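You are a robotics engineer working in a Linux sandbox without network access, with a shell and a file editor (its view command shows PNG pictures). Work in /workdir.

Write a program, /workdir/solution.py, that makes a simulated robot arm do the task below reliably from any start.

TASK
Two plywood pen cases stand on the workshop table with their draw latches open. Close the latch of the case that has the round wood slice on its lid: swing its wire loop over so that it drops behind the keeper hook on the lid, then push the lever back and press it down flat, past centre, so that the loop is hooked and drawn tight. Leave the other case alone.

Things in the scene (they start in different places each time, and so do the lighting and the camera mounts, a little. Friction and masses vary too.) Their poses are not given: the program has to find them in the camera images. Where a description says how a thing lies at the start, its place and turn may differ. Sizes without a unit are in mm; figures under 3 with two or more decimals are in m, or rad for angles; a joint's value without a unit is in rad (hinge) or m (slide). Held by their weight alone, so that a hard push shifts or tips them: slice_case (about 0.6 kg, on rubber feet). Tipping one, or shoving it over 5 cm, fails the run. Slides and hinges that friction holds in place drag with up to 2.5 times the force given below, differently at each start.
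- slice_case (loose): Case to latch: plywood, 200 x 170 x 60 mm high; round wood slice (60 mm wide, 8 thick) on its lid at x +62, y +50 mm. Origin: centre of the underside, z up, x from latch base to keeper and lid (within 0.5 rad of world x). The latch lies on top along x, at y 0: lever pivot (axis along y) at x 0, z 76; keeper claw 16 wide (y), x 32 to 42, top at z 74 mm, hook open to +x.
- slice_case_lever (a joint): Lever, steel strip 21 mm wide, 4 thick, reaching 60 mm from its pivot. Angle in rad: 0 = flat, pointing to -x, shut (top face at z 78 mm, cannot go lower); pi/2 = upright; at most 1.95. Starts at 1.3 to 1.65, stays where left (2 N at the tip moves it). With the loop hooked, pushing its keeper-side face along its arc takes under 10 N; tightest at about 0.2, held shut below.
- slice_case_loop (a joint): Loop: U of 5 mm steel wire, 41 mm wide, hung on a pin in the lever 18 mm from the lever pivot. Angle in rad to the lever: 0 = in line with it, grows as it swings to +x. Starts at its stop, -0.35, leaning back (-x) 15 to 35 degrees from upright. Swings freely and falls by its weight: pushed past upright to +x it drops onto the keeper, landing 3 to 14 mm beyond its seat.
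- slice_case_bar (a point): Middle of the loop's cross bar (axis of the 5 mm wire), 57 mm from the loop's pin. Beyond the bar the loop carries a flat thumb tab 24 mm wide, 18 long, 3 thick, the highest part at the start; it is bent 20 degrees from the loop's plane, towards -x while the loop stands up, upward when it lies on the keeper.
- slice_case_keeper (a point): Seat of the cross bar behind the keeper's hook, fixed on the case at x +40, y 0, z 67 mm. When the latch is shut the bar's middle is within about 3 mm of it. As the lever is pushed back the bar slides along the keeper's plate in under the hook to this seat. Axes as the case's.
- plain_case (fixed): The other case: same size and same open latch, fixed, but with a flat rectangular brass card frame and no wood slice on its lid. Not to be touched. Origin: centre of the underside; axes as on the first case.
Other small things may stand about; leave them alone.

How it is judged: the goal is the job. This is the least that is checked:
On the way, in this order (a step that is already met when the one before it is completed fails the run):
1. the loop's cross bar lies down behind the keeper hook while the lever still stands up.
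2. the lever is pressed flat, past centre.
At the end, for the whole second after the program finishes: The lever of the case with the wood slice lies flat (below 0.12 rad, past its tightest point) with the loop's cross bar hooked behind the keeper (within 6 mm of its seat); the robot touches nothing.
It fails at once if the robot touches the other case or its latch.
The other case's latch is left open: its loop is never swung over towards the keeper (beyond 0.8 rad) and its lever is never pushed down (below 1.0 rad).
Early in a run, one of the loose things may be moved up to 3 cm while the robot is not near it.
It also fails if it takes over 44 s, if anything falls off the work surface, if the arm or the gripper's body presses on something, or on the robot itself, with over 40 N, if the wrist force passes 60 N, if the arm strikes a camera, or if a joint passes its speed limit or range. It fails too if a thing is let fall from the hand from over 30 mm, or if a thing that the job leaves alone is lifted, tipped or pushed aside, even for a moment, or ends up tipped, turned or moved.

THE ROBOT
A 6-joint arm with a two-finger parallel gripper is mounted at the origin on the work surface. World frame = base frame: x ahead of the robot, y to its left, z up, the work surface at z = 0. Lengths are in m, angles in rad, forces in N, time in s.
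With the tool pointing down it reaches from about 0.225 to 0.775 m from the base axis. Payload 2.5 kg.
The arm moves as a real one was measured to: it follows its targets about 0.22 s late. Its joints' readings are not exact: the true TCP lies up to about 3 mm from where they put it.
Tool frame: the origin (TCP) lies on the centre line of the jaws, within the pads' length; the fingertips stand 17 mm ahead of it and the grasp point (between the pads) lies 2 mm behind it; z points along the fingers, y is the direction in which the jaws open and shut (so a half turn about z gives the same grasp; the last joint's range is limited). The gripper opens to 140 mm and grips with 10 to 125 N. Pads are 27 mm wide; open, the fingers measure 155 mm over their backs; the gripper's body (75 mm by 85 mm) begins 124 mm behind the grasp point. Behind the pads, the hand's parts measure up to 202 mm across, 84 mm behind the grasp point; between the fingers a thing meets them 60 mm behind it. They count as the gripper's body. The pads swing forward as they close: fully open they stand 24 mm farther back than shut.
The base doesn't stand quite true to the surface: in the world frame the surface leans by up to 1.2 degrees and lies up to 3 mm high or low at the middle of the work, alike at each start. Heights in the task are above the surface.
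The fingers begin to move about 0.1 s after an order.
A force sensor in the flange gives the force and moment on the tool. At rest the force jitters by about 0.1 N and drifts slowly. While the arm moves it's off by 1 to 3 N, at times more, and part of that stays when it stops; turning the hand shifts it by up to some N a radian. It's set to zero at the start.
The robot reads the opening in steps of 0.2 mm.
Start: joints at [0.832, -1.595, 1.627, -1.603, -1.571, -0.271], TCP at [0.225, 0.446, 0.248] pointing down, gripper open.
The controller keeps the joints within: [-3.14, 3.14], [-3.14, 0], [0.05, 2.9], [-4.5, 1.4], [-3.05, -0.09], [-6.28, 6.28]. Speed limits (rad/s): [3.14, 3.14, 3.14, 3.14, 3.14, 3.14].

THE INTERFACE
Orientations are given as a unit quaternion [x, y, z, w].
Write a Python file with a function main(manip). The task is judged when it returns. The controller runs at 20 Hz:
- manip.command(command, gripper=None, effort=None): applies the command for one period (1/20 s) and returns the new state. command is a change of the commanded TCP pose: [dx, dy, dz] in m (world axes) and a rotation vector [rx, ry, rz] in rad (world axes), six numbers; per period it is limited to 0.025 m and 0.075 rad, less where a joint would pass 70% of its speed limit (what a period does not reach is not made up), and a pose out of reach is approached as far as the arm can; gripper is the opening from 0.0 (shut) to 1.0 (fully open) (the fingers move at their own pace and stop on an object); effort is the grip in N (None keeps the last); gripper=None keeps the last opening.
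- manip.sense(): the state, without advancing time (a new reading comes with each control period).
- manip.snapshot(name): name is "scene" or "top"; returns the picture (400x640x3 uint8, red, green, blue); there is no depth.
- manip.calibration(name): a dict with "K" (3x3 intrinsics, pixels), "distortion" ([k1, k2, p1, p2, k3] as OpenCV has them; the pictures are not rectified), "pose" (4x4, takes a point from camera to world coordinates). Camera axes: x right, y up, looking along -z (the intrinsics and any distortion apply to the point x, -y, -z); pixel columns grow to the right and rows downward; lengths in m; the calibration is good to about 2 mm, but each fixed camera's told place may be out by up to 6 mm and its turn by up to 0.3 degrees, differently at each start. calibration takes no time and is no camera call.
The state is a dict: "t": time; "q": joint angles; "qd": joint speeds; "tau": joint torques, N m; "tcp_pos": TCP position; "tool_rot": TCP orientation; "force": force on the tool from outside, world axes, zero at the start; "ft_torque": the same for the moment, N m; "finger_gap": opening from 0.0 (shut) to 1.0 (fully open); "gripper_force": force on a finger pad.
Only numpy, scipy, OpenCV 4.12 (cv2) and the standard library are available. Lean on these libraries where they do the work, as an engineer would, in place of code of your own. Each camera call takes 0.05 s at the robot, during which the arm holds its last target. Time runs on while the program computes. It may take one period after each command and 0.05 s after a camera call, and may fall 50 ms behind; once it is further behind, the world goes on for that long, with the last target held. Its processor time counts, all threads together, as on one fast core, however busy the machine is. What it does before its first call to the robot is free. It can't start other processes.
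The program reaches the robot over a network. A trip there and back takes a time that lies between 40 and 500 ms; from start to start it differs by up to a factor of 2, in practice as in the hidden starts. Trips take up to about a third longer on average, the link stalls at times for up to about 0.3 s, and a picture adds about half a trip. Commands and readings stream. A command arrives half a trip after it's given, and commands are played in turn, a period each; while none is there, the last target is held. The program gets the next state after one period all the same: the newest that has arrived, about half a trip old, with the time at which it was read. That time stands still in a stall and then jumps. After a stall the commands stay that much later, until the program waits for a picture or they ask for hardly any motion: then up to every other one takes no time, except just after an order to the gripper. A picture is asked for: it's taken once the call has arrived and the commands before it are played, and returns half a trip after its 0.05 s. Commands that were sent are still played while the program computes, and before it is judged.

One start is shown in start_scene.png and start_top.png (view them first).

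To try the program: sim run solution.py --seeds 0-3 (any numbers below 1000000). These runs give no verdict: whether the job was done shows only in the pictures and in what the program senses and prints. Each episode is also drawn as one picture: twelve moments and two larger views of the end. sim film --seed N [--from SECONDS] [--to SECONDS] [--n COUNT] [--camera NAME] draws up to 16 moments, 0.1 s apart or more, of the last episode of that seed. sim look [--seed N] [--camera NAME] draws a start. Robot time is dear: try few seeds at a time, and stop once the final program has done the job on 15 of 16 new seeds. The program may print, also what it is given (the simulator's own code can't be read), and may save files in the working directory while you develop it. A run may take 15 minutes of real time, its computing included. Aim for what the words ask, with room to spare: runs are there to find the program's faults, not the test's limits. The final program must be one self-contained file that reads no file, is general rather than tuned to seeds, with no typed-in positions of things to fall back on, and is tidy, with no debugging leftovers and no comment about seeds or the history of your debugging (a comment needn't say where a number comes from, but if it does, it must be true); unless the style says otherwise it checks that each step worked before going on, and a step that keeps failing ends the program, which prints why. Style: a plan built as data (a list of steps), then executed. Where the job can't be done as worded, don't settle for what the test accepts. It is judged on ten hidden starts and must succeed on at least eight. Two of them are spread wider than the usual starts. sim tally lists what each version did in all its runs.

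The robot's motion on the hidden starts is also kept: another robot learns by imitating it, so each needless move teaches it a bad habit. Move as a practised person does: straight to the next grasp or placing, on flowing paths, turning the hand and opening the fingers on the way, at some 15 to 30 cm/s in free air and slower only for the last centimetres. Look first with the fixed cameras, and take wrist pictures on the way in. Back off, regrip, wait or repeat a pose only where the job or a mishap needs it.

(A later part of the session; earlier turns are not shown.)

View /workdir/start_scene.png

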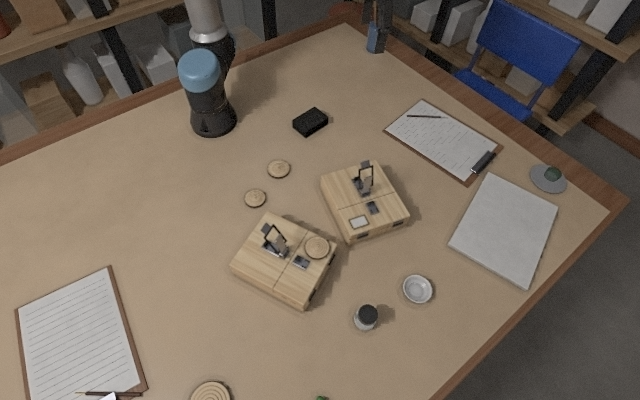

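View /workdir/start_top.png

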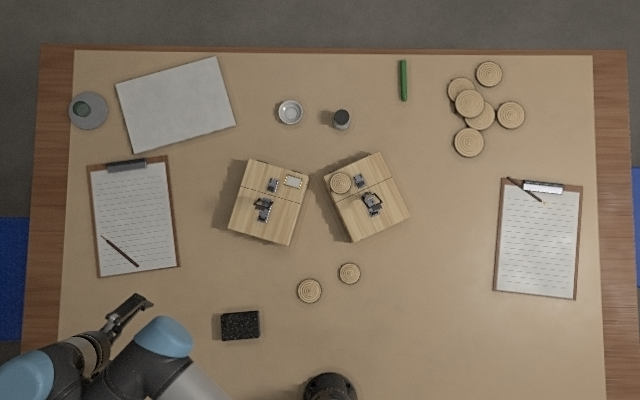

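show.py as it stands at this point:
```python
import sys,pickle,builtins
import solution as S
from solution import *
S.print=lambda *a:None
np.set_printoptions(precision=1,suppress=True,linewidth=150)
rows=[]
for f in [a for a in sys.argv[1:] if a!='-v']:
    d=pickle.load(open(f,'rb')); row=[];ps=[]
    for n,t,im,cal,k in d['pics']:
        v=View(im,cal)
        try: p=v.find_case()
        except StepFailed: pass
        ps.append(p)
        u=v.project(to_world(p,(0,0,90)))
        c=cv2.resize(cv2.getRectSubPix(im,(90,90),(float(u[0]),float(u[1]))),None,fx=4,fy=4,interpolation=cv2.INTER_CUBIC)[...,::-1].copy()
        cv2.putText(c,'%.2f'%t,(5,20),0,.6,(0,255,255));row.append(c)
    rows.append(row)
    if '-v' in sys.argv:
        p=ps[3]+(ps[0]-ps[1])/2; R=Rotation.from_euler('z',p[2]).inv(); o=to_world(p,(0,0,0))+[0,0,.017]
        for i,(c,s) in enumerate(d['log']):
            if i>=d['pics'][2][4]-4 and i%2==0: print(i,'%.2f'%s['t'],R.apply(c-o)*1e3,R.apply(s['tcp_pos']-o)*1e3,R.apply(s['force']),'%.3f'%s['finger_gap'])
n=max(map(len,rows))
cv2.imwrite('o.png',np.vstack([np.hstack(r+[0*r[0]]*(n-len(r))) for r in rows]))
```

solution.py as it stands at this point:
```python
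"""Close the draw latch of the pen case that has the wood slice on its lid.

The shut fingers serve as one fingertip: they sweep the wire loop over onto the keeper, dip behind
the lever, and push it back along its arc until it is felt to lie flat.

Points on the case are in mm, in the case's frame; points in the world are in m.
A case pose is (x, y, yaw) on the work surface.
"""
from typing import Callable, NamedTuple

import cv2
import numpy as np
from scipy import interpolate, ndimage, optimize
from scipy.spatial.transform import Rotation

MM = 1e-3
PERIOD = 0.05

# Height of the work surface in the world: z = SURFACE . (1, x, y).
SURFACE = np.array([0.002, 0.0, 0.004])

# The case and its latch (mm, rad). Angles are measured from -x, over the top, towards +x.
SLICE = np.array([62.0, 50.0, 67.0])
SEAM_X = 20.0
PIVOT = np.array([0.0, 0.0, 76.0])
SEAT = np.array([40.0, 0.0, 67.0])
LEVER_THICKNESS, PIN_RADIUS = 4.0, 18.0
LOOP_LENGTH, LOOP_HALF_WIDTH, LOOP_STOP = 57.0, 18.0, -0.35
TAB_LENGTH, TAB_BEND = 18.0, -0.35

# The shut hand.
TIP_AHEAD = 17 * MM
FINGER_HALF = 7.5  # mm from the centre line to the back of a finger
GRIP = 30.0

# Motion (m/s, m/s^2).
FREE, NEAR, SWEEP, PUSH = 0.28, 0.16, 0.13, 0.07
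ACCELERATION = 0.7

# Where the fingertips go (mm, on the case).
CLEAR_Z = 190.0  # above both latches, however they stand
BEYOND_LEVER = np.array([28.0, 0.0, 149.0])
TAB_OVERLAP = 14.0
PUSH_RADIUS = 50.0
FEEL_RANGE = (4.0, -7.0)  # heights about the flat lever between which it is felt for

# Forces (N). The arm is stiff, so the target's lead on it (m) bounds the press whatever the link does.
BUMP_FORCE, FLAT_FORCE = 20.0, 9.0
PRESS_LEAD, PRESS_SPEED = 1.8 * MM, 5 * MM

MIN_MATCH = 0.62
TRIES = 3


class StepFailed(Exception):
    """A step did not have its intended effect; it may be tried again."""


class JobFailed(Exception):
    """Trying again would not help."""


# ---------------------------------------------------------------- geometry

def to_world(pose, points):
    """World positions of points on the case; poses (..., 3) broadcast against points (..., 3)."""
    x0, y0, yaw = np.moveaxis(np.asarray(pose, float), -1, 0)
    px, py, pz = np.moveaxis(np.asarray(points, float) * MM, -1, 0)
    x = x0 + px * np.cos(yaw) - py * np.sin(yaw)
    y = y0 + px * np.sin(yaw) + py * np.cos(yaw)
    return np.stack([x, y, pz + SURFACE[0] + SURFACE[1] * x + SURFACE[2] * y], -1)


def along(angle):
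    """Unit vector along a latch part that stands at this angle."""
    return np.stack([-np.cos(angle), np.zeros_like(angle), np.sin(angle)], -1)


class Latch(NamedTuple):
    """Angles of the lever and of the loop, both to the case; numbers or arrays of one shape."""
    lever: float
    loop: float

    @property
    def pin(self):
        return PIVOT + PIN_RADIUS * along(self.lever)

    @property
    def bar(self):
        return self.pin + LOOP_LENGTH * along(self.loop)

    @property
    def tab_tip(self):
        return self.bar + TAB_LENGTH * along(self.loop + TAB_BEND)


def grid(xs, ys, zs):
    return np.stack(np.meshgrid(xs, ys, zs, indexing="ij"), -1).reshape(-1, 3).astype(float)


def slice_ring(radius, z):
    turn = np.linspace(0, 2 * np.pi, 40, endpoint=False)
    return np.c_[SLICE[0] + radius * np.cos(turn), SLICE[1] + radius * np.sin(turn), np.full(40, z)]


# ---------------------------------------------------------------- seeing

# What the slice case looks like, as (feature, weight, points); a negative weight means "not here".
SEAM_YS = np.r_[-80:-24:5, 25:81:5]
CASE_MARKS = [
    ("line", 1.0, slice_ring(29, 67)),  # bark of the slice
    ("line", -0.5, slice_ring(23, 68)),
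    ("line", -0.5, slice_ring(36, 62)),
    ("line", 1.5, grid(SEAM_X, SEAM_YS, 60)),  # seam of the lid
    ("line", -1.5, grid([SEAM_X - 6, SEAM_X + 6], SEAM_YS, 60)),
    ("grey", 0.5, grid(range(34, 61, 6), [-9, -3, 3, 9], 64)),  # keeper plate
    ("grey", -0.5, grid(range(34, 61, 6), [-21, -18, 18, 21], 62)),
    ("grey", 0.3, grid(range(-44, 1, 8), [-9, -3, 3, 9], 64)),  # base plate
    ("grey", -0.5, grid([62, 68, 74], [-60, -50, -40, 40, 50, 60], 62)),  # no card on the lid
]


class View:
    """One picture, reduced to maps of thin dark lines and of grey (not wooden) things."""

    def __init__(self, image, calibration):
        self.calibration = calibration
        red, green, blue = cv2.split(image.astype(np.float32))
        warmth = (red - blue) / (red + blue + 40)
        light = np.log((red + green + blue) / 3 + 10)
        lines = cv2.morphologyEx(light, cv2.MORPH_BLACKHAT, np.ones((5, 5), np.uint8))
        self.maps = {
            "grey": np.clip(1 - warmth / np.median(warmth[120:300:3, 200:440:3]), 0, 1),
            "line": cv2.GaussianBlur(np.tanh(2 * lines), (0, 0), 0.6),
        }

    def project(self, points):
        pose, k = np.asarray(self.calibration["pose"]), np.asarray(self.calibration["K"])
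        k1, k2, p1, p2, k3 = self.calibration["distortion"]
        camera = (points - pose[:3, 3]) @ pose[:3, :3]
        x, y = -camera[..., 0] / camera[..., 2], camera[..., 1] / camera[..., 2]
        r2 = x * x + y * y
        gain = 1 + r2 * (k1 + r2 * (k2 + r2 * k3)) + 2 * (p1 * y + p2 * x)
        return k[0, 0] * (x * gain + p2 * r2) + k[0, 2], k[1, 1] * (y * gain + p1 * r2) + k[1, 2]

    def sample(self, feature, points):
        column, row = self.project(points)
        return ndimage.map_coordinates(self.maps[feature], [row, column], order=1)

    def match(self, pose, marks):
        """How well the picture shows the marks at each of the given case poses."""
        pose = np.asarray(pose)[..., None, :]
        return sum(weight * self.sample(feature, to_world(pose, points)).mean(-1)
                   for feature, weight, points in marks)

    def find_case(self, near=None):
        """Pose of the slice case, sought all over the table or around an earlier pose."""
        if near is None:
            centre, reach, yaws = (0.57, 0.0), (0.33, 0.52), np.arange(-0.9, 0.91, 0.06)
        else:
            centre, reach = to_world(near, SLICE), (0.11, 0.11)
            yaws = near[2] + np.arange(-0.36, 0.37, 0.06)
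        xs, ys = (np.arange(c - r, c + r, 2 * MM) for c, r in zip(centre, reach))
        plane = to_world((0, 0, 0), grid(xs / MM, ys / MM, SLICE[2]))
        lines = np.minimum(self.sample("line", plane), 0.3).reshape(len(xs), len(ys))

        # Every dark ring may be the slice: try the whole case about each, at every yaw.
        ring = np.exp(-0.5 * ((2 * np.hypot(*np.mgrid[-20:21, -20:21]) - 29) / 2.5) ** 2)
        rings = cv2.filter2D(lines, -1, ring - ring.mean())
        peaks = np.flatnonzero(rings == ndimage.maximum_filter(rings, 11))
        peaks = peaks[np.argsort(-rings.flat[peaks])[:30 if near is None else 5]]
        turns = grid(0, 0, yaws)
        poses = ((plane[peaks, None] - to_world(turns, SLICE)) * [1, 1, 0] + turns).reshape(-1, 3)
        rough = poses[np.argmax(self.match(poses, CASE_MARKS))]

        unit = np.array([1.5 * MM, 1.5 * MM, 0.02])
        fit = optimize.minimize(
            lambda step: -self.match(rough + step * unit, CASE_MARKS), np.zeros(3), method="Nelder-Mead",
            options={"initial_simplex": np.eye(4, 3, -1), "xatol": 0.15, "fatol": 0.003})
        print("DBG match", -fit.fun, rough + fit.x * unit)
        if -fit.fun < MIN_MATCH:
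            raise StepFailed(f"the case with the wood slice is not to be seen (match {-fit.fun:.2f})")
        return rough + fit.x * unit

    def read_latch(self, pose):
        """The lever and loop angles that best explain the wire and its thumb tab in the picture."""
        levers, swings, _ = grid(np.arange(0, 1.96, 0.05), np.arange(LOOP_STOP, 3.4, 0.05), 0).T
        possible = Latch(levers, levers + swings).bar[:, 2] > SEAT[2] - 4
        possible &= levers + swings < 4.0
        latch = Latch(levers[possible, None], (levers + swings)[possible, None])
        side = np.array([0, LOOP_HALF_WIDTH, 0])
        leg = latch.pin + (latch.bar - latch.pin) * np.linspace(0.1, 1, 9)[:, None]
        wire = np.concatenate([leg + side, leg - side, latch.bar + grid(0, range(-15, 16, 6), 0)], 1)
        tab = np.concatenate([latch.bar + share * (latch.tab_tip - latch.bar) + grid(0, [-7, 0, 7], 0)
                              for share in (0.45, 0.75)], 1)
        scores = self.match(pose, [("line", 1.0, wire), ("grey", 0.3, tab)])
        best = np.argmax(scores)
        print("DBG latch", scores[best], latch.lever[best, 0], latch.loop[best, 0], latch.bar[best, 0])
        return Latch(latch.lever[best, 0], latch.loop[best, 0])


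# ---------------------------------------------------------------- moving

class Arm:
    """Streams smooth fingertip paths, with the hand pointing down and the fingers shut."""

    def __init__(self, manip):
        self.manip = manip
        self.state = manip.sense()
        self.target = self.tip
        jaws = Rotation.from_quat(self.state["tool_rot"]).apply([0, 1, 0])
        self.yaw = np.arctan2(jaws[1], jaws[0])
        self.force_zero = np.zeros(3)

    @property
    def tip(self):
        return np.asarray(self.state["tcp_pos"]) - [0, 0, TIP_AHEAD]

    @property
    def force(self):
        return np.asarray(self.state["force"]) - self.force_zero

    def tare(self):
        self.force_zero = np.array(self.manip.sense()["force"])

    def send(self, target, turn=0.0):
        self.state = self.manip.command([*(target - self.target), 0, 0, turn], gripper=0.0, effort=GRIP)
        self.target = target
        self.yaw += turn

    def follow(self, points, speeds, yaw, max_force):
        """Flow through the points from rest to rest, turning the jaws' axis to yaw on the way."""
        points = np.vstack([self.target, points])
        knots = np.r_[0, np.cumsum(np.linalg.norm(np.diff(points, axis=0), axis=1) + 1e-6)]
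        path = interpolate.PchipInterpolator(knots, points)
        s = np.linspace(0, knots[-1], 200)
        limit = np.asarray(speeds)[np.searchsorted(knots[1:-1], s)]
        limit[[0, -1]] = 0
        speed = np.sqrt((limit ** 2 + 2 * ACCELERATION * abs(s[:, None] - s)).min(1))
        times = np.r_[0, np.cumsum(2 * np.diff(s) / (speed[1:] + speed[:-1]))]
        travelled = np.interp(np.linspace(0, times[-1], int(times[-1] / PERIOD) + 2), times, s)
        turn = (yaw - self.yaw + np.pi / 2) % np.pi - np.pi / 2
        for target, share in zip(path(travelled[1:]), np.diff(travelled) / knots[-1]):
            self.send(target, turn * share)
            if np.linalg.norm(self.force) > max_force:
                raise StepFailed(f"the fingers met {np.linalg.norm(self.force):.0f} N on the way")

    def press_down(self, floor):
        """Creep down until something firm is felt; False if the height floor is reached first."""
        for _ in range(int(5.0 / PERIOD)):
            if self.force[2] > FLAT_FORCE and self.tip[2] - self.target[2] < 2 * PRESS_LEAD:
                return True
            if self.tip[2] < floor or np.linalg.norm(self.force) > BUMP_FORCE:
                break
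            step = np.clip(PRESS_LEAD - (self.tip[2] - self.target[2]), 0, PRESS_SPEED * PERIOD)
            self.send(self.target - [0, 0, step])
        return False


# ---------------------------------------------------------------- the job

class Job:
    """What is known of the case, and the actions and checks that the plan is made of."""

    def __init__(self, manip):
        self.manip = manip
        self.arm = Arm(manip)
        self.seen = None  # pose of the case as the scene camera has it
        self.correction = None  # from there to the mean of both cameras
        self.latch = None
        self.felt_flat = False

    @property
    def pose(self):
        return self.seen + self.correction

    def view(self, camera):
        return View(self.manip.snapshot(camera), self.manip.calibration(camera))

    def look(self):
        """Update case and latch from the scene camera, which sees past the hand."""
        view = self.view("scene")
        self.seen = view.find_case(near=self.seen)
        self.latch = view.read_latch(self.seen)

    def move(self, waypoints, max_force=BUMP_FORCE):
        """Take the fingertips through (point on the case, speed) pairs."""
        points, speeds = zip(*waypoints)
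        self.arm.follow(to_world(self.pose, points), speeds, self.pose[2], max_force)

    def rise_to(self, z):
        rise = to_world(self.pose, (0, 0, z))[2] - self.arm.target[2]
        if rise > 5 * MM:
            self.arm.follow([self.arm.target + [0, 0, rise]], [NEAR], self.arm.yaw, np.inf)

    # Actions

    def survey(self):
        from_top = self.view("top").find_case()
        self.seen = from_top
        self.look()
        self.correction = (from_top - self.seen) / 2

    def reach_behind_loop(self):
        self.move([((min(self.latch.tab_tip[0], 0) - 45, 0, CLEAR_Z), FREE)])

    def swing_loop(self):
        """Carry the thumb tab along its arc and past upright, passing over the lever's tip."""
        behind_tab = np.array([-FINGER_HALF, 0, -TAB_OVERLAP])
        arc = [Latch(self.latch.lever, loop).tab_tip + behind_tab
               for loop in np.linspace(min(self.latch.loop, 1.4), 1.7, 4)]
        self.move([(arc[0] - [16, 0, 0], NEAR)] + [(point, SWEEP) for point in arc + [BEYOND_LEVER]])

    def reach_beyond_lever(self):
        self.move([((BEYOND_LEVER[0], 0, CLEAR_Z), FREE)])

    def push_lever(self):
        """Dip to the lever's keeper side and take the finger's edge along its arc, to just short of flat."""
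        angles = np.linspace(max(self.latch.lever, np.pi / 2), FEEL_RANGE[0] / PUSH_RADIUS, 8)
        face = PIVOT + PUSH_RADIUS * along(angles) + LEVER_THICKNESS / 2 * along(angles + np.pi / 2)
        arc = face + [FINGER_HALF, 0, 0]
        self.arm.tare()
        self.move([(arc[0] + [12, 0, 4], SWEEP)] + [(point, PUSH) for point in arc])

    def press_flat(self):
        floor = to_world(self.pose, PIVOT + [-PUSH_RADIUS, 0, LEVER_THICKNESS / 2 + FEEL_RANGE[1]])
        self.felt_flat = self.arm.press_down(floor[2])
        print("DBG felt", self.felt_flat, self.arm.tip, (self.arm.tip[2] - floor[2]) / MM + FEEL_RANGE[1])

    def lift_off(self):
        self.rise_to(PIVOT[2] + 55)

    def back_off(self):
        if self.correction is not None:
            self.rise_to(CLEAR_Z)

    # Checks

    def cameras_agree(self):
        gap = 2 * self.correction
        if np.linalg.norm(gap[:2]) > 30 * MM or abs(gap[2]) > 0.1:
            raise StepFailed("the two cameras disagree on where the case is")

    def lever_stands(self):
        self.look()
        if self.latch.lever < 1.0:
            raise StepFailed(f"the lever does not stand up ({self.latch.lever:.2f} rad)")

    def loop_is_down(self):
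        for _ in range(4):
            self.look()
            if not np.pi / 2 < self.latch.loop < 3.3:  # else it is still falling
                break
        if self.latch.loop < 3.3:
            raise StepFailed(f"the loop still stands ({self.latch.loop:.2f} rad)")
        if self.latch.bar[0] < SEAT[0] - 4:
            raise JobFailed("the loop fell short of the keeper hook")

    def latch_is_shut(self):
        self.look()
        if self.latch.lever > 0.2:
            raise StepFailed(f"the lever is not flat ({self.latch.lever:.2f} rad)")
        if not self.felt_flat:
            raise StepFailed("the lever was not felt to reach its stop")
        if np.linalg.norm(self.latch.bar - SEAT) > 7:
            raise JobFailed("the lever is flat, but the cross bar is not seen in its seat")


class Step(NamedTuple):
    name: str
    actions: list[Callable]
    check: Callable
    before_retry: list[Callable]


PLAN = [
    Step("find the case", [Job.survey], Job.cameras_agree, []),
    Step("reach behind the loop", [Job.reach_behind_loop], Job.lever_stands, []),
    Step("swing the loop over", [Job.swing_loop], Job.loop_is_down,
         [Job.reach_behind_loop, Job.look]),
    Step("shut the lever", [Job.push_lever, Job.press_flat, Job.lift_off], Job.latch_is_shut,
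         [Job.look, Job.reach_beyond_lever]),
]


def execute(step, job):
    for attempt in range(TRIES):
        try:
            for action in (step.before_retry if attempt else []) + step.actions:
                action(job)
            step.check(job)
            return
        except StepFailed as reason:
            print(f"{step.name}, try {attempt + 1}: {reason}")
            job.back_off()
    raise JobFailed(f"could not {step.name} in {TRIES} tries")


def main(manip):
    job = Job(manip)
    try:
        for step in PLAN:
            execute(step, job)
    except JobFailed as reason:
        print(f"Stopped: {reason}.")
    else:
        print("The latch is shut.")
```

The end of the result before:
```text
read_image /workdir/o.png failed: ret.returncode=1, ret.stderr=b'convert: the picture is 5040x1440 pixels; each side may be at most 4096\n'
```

```bash
cd /workdir; sed -i 's/    rows.append(row)/    rows.append(row[2:6]+row[-1:] if len(row)>6 else row[2:])/' show.py; python3 show.py $(grep -o 'data/r_.*pkl' run2.txt); python3 - <<'E'
import pickle,numpy as np
np.set_printoptions(precision=1,suppress=True)
d=pickle.load(open('data/r_4302721.pkl','rb'))
print([(p[1],p[4]) for p in d['pics']])
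for i,(c,s) in enumerate(d['log']):
    if i>50 and i%2==0: print(i,s['t'],c*1e3,s['tcp_pos']*1e3,s['force'])
E
```

View /workdir/o.png

```text
[(0.15, 0), (0.4083, 0), (2.25, 33), (3.7917, 60), (3.975, 60), (4.1667, 60), (4.35, 60), (8.4917, 139)]
52 3.25 [579.  254.6 173.4] [541.9 246.7 167.7] [-1.2  1.   0.3]
54 3.3417 [591.5 257.2 172.5] [552.8 249.  170.4] [-0.4  1.1  0.7]
56 3.45 [603.4 259.8 170.7] [566.  251.8 172.3] [-0.4 -0.2 -0.4]
58 3.55 [609.9 261.2 169.3] [578.3 254.4 172.7] [ 0.1  1.  -0.8]
60 4.4 [612.  262.  168.1] [610.7 261.3 169.1] [-0.4  0.7 -0.6]
62 4.4917 [619.1 266.4 161.4] [610.7 261.3 169. ] [-0.5  1.  -0.3]
64 4.6 [623.3 270.5 152.4] [611.4 261.7 168.6] [-0.8  0.3  0.2]
66 4.7 [622.  270.5 148.6] [614.7 263.7 165.7] [-1.9  1.1 -0.2]
68 4.7917 [614.1 268.8 146.4] [618.5 266.5 160.5] [-0.4  0.5 -0.4]
70 4.9 [607.1 267.3 145.7] [620.5 268.7 154.2] [ 0.2  1.  -0.8]
72 5.0 [600.3 265.8 145.2] [618.2 269.  150.1] [ 0.6  0.7 -0.4]
74 5.1 [593.7 264.3 143.3] [613.2 268.3 147.7] [ 0.4  0.9 -0.5]
76 5.2 [587.5 263.  140.6] [607.2 267.2 146.4] [ 0.4  0.9 -0.5]
78 5.2917 [581.7 261.7 137. ] [601.7 266.  145.3] [3.2 0.7 1.8]
80 5.4 [576.4 260.5 132.5] [595.  264.6 143.5] [2.5 1.1 3.1]
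82 5.4917 [571.7 259.5 127.4] [589.3 263.3 141. ] [2.3 1.  3.5]
84 5.6 [567.8 258.7 121.7] [583.  261.9 137.2] [2.7 0.9 2.6]
86 5.7 [564.7 258.  115.5] [577.8 260.8 132.8] [2.5 0.6 2.5]
88 5.8 [562.6 257.5 108.9] [573.3 259.8 127.8] [3.5 1.3 1.8]
90 5.9 [561.4 257.2 102.9] [569.5 259.  122.2] [3.7 1.6 2.9]
92 6.0 [561.3 257.2 102. ] [566.4 258.3 116.2] [3.  1.3 3.4]
94 6.1 [561.3 257.2 102. ] [564.2 257.8 110.1] [2.9 1.4 1.8]
96 6.2 [561.3 257.2 102. ] [562.8 257.5 106. ] [3.3 1.7 2.6]
98 6.3 [561.3 257.2 102. ] [562.3 257.4 104. ] [2.7 1.4 2.9]
100 6.4 [561.3 257.2 101.8] [562.  257.3 103.1] [2.8 1.3 2.7]
102 6.5 [561.3 257.2 101.3] [561.9 257.3 102.7] [3.3 1.4 2.5]
104 6.6 [561.3 257.2 100.8] [561.8 257.3 102.5] [2.6 1.4 2.4]
106 6.6917 [561.3 257.2 100.5] [561.8 257.3 102.2] [2.9 1.6 2.2]
108 6.8 [561.3 257.2 100.1] [561.8 257.3 101.7] [2.8 1.4 2.7]
110 6.9 [561.3 257.2  99.7] [561.8 257.3 101.3] [2.5 1.3 2.3]
112 7.0 [561.3 257.2  99.4] [561.7 257.3 101. ] [2.3 1.1 2.4]
114 7.1 [561.3 257.2  99. ] [561.7 257.3 100.6] [2.6 1.  2.4]
116 7.2 [561.3 257.2  98.6] [561.7 257.3 100.2] [2.3 0.8 2.5]
118 7.3 [561.3 257.2  98.2] [561.7 257.3  99.8] [2.1 0.6 2.4]
120 7.4 [561.3 257.2  97.8] [561.7 257.3  99.4] [2.3 0.5 2.8]
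122 7.5 [561.3 257.2  97.4] [561.7 257.3  99. ] [1.5 0.4 3. ]
124 7.6 [561.3 257.2  97. ] [561.6 257.3  98.6] [1.3 0.3 4.3]
126 7.7 [561.3 257.2  96.7] [561.7 257.3  98.4] [-0.6  0.1  8.6]
128 7.8 [561.3 257.2  99.9] [561.7 257.3  98.3] [-2.1 -0.2 11.9]
130 7.9 [561.3 257.2 109.3] [561.7 257.3  98.3] [-2.6 -0.4 13.1]
132 8.0 [561.3 257.2 123.9] [561.5 257.3  98.8] [ 0.4  0.5 -1.3]
134 8.1 [561.3 257.2 138.5] [561.1 257.2 102.9] [ 0.3  0.7 -0.8]
136 8.2 [561.3 257.2 147.9] [561.3 257.2 112.2] [ 0.   1.  -1.6]
138 8.3 [561.3 257.2 151.1] [561.5 257.3 124.3] [ 0.2 -0.1 -0.4]
```

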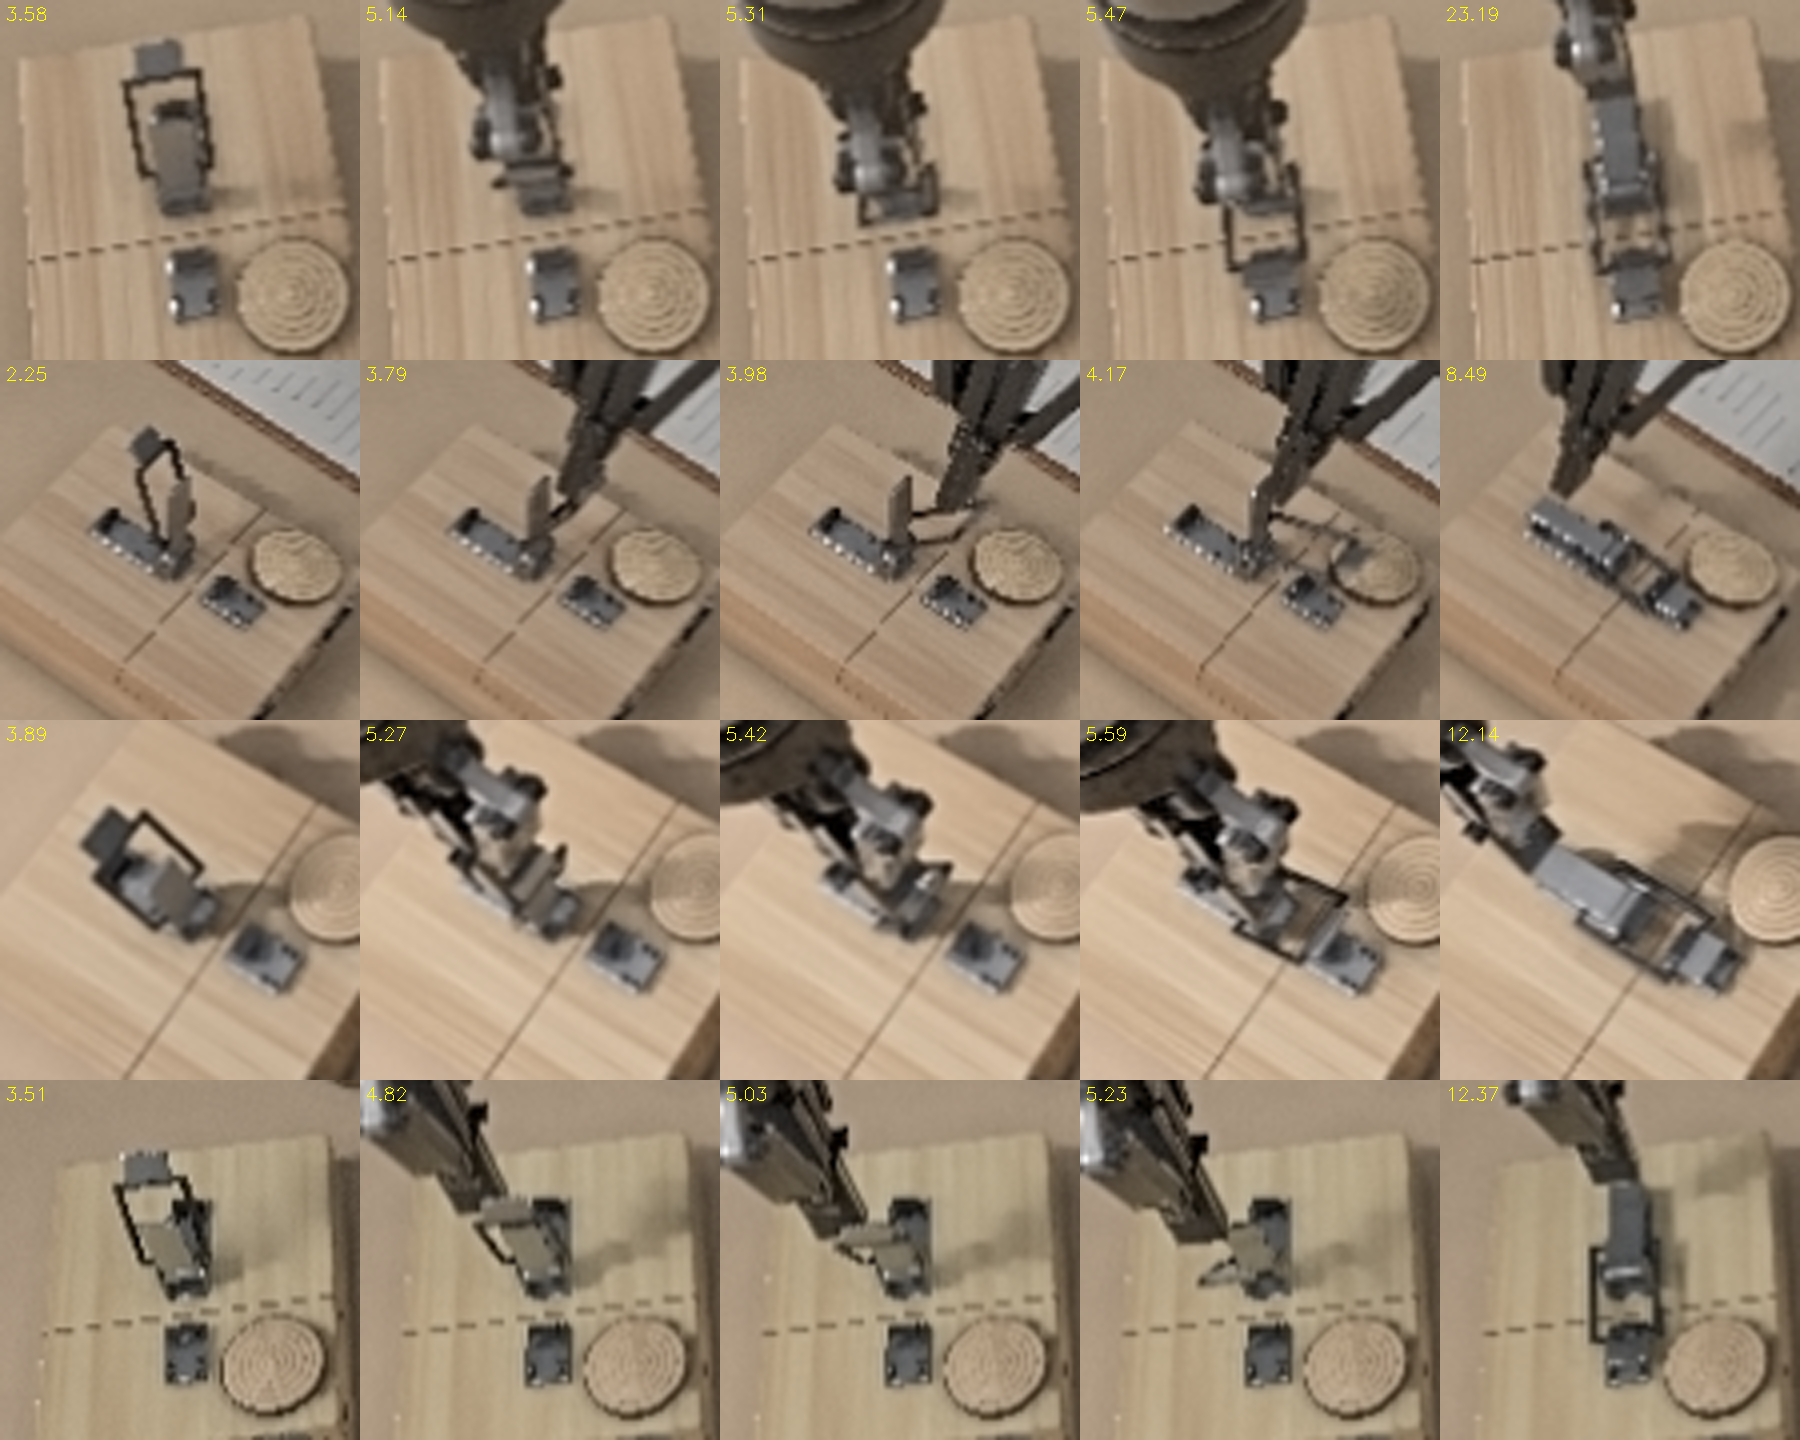

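```bash
cd /workdir; python3 - <<'E'
import numpy as np
D=np.array([(0.581,-0.149,2.15),(0.562,.257,3.45),(0.531,-.3215,1.43),(0.412,-.212,.91),(.563,.215,3.25),(.418,-.178,1.15)])
A=np.c_[np.ones(6),D[:,:2]];c=np.linalg.lstsq(A,D[:,2],rcond=None)[0];print(c,A@c-D[:,2])
s=open('solution.py').read()
def rep(a,b):
    global s
    assert s.count(a)==1,a
    s=s.replace(a,b)
def between(a,b,new):
    global s
    i=s.index(a);j=s.index(b,i); s=s[:i]+new+s[j:]
rep("z = SURFACE . (1, x, y).\nSURFACE = np.array([0.002, 0.0, 0.004])","z = SURFACE . (1, x, y), calibrated by touch.\nSURFACE = np.array([%.4f, %.4f, %.4f])"%tuple(c/1e3))
rep("[28.0, 0.0, 149.0])","[32.0, 0.0, 149.0])\nAT_LEVER = np.array([27.0, 0.0, 129.0])")
rep("PUSH_RADIUS = 50.0\nFEEL_RANGE = (4.0, -7.0)","PUSH_RADII = (52.0, 46.0)  # sliding inwards along the lever holds the case down\nFEEL_RANGE = (3.0, -7.0)")
rep("1.8 * MM, 5 * MM","2.2 * MM, 6 * MM")
rep("< 2 * PRESS_LEAD","< 1.5 * PRESS_LEAD")
rep('''along(self.loop + TAB_BEND)
''','''along(self.loop + TAB_BEND)

    @property
    def loop_lies(self):
        return self.loop > lying_angle(self.lever) - 0.1


def lying_angle(lever):
    """Angle of the loop when its bar rests on the keeper's plate."""
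    return np.pi + np.arcsin((PIVOT[2] + PIN_RADIUS * np.sin(lever) - SEAT[2]) / LOOP_LENGTH)
''')
between("    def read_latch","        side =",'''    def read_latch(self, pose, last=None):
        """The state that best explains the wire and its thumb tab in the picture.

        The loop leans on its stop, lies on the keeper, or is in mid-swing on the lever as last seen.
        """
        levers = np.arange(0, 1.96, 0.025)
        states = [(lever, lever + LOOP_STOP) for lever in levers[levers > 0.6]]
        states += [(lever, lying_angle(lever)) for lever in levers]
        at_rest = len(states)
        if last is not None:
            swing = np.arange(last.lever + LOOP_STOP + 0.2, lying_angle(last.lever) - 0.35, 0.04)
            states += [(last.lever, loop) for loop in swing]
        latch = Latch(*np.transpose(states)[..., None])
''')
between("        best = np.argmax(scores)","\n\n# ---",'''        scores[:at_rest] += 0.05  # in doubt, the loop is at rest
        print("DBG latch", scores.max(), scores[:at_rest].max(), np.array(states[np.argmax(scores)]))
        return Latch(*states[np.argmax(scores)])
''')
rep("view.read_latch(self.seen)","view.read_latch(self.seen, self.latch)")
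rep("self.felt_flat = False","self.pressed_at = None  # where in the world the fingertips felt the lever's stop")
between("    def push_lever","    def lift_off",'''    def dip_to_lever(self):
        """Come down on the lever's keeper side, first catching up with the case if it has moved."""
        astray = np.linalg.norm((to_world(self.pose, BEYOND_LEVER) - self.arm.target)[:2]) > 6 * MM
        self.move([(point, NEAR) for point in ([BEYOND_LEVER, AT_LEVER] if astray else [AT_LEVER])])

    def push_lever(self):
        """Take the finger's edge along the lever's arc, to just short of flat."""
        angles = np.linspace(np.pi / 2, FEEL_RANGE[0] / PUSH_RADII[1], 8)
        radii = np.linspace(*PUSH_RADII, 8)[:, None]
        face = PIVOT + radii * along(angles) + LEVER_THICKNESS / 2 * along(angles + np.pi / 2)
        self.arm.tare()
        self.move([(point + [FINGER_HALF, 0, 0], PUSH) for point in face])

    def press_flat(self):
        floor = to_world(self.pose, PIVOT + [-PUSH_RADII[1], 0, LEVER_THICKNESS / 2 + FEEL_RANGE[1]])
        self.pressed_at = self.arm.tip if self.arm.press_down(floor[2]) else None
        print("DBG felt", self.pressed_at, (self.arm.tip[2] - floor[2]) / MM + FEEL_RANGE[1])

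''')
between("    def loop_is_down","class Step(",'''    def watch(self, wanted, patience):
        """Look until the latch is as wanted; False if it is not within patience seconds."""
        deadline = self.manip.sense()["t"] + patience
        while True:
            late = self.manip.sense()["t"] > deadline
            self.look()
            if wanted(self.latch) or late:
                return wanted(self.latch)

    def loop_is_over(self):
        if not self.watch(lambda latch: latch.loop > PAST_UPRIGHT, 0.6):
            raise StepFailed(f"the loop is not past upright ({self.latch.loop:.2f} rad)")

    def loop_is_down(self):
        if not self.watch(lambda latch: latch.loop_lies, 1.5):
            raise StepFailed(f"the loop has not dropped onto the keeper ({self.latch.loop:.2f} rad)")

    def latch_is_shut(self):
        """The picture cannot tell flat from nearly flat; it shows that what was felt was the lever."""
        if self.pressed_at is None:
            raise StepFailed("the lever was not felt to reach its stop")
        self.look()
        offset = self.pressed_at - to_world(self.pose, PIVOT)
        x, y, _ = Rotation.from_euler("z", -self.pose[2]).apply(offset) / MM
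        if not (-62 < x < -18 and abs(y) < 20) or self.latch.lever > 1.0:
            raise StepFailed("the fingers missed the lever")
        if not self.latch.loop_lies:
            raise JobFailed("the lever is flat, but the loop is not seen on the keeper")


''')
between('    Step("swing the loop over"',"\n\n\ndef execute",'''    Step("swing the loop over", [Job.swing_loop], Job.loop_is_over,
         [Job.reach_behind_loop, Job.look]),
    Step("follow the loop down", [Job.dip_to_lever], Job.loop_is_down,
         [Job.reach_behind_loop, Job.look, Job.swing_loop, Job.loop_is_over]),
    Step("shut the lever", [Job.push_lever, Job.press_flat, Job.lift_off], Job.latch_is_shut,
         [Job.reach_beyond_lever, Job.loop_is_down, Job.dip_to_lever]),
]''')
rep("1.4), 1.7, 4)","1.4), PAST_UPRIGHT, 4)")
rep("TAB_LENGTH, TAB_BEND = 18.0, -0.35\n","TAB_LENGTH, TAB_BEND = 18.0, -0.35\nPAST_UPRIGHT = 1.7  # from here the loop falls onto the keeper by itself\n")
open('solution.py','w').write(s)
E
cat > replay.py <<'E'
import sys,pickle
import solution as S
from solution import *
S.print=lambda *a:None
for f in sys.argv[1:]:
    d=pickle.load(open(f,'rb')); p=L=None; print(f,end=' ')
    for n,t,im,cal,k in d['pics']:
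        v=View(im,cal); p=v.find_case(p)
        if n=='scene': L=v.read_latch(p,L); print('(%.2f %.2f%s)'%(*L,'L'*int(L.loop_lies)),end='')
    print()
E
python3 replay.py data/r_*; python3 - <<'E'
import sys; sys.path.insert(0,'/workdir')
import pickle, solution as S, per
from solution import *
S.print=lambda *a:None
d=pickle.load(open('/workdir/data/g_4182179.pkl','rb'))
for n in('top','scene'):
  o=[]
  for s in range(10,40):
    v=View(cv2.imread(f'/workdir/looks/{n}_{s}.png')[...,::-1].copy(),d['cal_'+n]); p=v.find_case(); o.append(v.match(v.find_case(p+[.02,-.02,.1]),CASE_MARKS))
  print(np.round(o,2))
E
```

```text
[-0.91541082  6.21999909  3.20276007] [ 0.0711974  -0.04666199 -0.07227867  0.05824367  0.02504208 -0.03554249]
data/r_3937941.pkl (1.33 0.98)(1.33 0.98)(1.33 2.22)(0.10 3.33L)
data/r_4114183.pkl (1.62 1.27)(1.62 1.27)(1.62 2.04)(0.20 3.36L)
data/r_4144309.pkl (1.35 1.00)(1.38 1.02)(1.38 2.03)(1.38 2.27)(1.38 2.79)(1.40 3.63L)(1.33 3.62L)(1.23 3.61L)(0.03 3.31L)(0.03 3.31L)(0.05 3.32L)(0.05 3.32L)(0.05 3.32L)
data/r_4208286.pkl (1.62 1.27)(1.62 1.27)(1.62 1.92)(1.62 2.12)(1.62 2.60)(1.62 3.08)(1.50 3.63L)(1.50 3.63L)(0.15 3.35L)
data/r_4273720.pkl (1.68 1.33)(1.68 1.33)(1.68 1.73)(1.68 1.93)(1.68 2.25)(1.68 2.89)(1.60 3.63L)(1.60 3.63L)(0.38 3.42L)
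data/r_4302721.pkl (1.38 1.02)(1.38 1.02)(0.15 3.35L)(0.38 3.42L)(0.25 3.38L)(1.40 3.63L)(0.05 3.32L)
[1.16 1.23 1.24 1.15 1.14 1.03 1.09 0.98 1.25 1.27 0.97 1.05 1.18 1.24
 0.93 0.94 1.11 1.29 1.22 1.25 1.02 1.17 1.07 1.11 1.   0.97 1.07 1.14
 0.95 1.29]
[0.87 1.06 1.11 1.3  0.87 1.14 1.12 1.15 1.14 1.17 1.27 1.06 1.15 0.96
 1.15 1.16 1.18 1.2  0.89 1.14 1.15 1.06 1.06 0.87 0.91 1.35 1.09 0.96
 1.1  1.05]
```

```bash
cd /workdir; cat > t4.py <<'E'
import sys,pickle,glob
import solution as S
from solution import *
S.print=lambda *a:None
np.set_printoptions(precision=2,suppress=True,linewidth=170)
def sc(v,p,states):
    latch = Latch(*np.transpose(states)[..., None]); side=np.array([0,18,0])
    leg = latch.pin + (latch.bar - latch.pin) * np.linspace(0.1, 1, 12)[:, None]
    wire = np.concatenate([leg + side, leg - side, latch.bar + grid(0, range(-15, 16, 6), 0)], 1)
    tab = np.concatenate([latch.bar + share * (latch.tab_tip - latch.bar) + grid(0, [-7, 0, 7], 0) for share in (0.45, 0.75)], 1)
    w=v.sample('line',to_world(p,wire)); t=v.sample('grey',to_world(p,tab)).mean(1)
    return np.array([(w.mean(1)+.3*t).max(),w.mean(1).max(),np.sort(w,1)[:,:15].mean(1).max()])
for f in sorted(glob.glob('data/r_*')):
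    d=pickle.load(open(f,'rb')); p=L=None; print(f)
    for n,t,im,cal,k in d['pics'][:10]:
        v=View(im,cal); p=v.find_case(p)
        if n=='top': continue
        L=L or v.read_latch(p); A=np.arange(0,1.96,.025)
        r=np.array([sc(v,p,[(a,a-.35) for a in A[A>.6]]),sc(v,p,[(L.lever,b) for b in np.arange(L.lever-.15,3.25,.04)]),sc(v,p,[(a,lying_angle(a)) for a in A[A>1]]),sc(v,p,[(a,lying_angle(a)) for a in A[A<.3]])])
        print(t,*r.T)
E
python3 t4.py
```

```text
data/r_3937941.pkl
0.5417 [1.03 0.63 0.45 0.47] [0.76 0.41 0.16 0.18] [0.68 0.19 0.05 0.06]
3.5417 [1.03 0.66 0.46 0.48] [0.75 0.45 0.17 0.19] [0.68 0.22 0.05 0.05]
5.65 [0.31 0.63 0.48 0.5 ] [0.29 0.6  0.19 0.21] [0.14 0.41 0.05 0.05]
11.65 [0.24 0.36 0.71 0.92] [0.17 0.21 0.42 0.62] [0.03 0.05 0.17 0.49]
data/r_4114183.pkl
0.5333 [0.85 0.47 0.42 0.43] [0.68 0.38 0.17 0.16] [0.58 0.19 0.05 0.05]
2.5417 [0.85 0.46 0.42 0.42] [0.68 0.38 0.17 0.16] [0.57 0.18 0.05 0.05]
4.3333 [0.26 0.56 0.39 0.41] [0.25 0.46 0.14 0.14] [0.09 0.33 0.04 0.03]
10.1583 [0.25 0.34 0.62 0.83] [0.21 0.23 0.38 0.57] [0.04 0.07 0.23 0.46]
data/r_4144309.pkl
0.3667 [0.94 0.75 0.41 0.45] [0.74 0.61 0.17 0.18] [0.64 0.47 0.06 0.05]
3.575 [0.87 0.71 0.36 0.42] [0.67 0.64 0.15 0.17] [0.55 0.5  0.05 0.04]
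5.1417 [0.48 0.74 0.39 0.41] [0.33 0.58 0.15 0.16] [0.09 0.43 0.05 0.05]
5.3083 [0.45 0.66 0.48 0.5 ] [0.33 0.53 0.24 0.25] [0.12 0.35 0.08 0.09]
5.4667 [0.43 0.88 0.72 0.75] [0.34 0.66 0.48 0.52] [0.09 0.51 0.22 0.32]
5.6333 [0.33 0.83 0.83 0.72] [0.26 0.56 0.57 0.48] [0.08 0.39 0.4  0.26]
6.95 [0.34 0.92 0.93 0.82] [0.26 0.65 0.67 0.57] [0.04 0.56 0.55 0.42]
8.1667 [0.5  0.91 0.94 0.85] [0.36 0.65 0.68 0.6 ] [0.11 0.56 0.57 0.46]
12.2333 [0.44 0.61 0.63 0.79] [0.22 0.38 0.41 0.55] [0.09 0.18 0.22 0.37]
data/r_4208286.pkl
0.375 [0.97 0.78 0.48 0.48] [0.76 0.63 0.18 0.18] [0.66 0.47 0.04 0.05]
3.8917 [0.99 0.91 0.47 0.47] [0.77 0.73 0.18 0.17] [0.67 0.61 0.04 0.05]
5.2667 [0.43 0.66 0.44 0.44] [0.35 0.52 0.14 0.14] [0.1  0.3  0.04 0.04]
5.425 [0.53 0.71 0.47 0.47] [0.39 0.53 0.18 0.18] [0.14 0.34 0.04 0.03]
5.5917 [0.68 0.95 0.59 0.56] [0.44 0.73 0.3  0.27] [0.2  0.61 0.1  0.09]
5.75 [0.65 0.9  0.77 0.61] [0.43 0.61 0.49 0.32] [0.18 0.47 0.31 0.16]
7.0583 [0.41 0.99 1.08 0.89] [0.26 0.7  0.79 0.59] [0.03 0.57 0.72 0.41]
8.225 [0.48 0.96 1.08 0.9 ] [0.36 0.68 0.78 0.6 ] [0.09 0.54 0.7  0.41]
12.1417 [0.39 0.63 0.8  0.98] [0.21 0.39 0.51 0.68] [0.02 0.21 0.33 0.58]
data/r_4273720.pkl
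0.4417 [0.9  0.72 0.42 0.44] [0.68 0.64 0.15 0.16] [0.54 0.47 0.04 0.05]
3.5083 [0.94 0.76 0.46 0.48] [0.7  0.66 0.18 0.2 ] [0.58 0.49 0.04 0.05]
4.8167 [0.66 0.72 0.43 0.47] [0.57 0.63 0.15 0.19] [0.4  0.47 0.05 0.05]
5.025 [0.45 0.63 0.41 0.46] [0.42 0.55 0.14 0.18] [0.2  0.38 0.05 0.05]
5.2333 [0.37 0.59 0.41 0.46] [0.35 0.47 0.14 0.18] [0.12 0.32 0.05 0.04]
5.4333 [0.37 0.96 0.47 0.47] [0.35 0.8  0.23 0.2 ] [0.12 0.72 0.06 0.04]
6.8 [0.21 0.72 0.94 0.69] [0.2  0.46 0.66 0.39] [0.06 0.25 0.55 0.21]
8.0083 [0.35 0.71 0.94 0.69] [0.33 0.46 0.67 0.39] [0.07 0.23 0.55 0.21]
12.3667 [0.31 0.44 0.86 0.95] [0.26 0.29 0.6  0.68] [0.06 0.12 0.38 0.53]
data/r_4302721.pkl
0.4083 [0.91 0.36 0.46 0.52] [0.75 0.29 0.29 0.27] [0.66 0.09 0.12 0.12]
2.25 [0.9  0.39 0.51 0.57] [0.73 0.32 0.33 0.31] [0.62 0.12 0.14 0.15]
3.7917 [0.48 0.63 0.53 0.57] [0.44 0.54 0.33 0.32] [0.3  0.32 0.13 0.16]
3.975 [0.39 0.64 0.56 0.62] [0.38 0.61 0.35 0.36] [0.18 0.47 0.17 0.18]
4.1667 [0.46 0.68 0.53 0.64] [0.42 0.56 0.33 0.36] [0.32 0.44 0.15 0.23]
4.35 [0.4  0.54 0.6  0.56] [0.36 0.4  0.44 0.28] [0.26 0.21 0.26 0.15]
8.4917 [0.29 0.3  0.61 1.  ] [0.25 0.3  0.46 0.71] [0.06 0.11 0.21 0.62]
```

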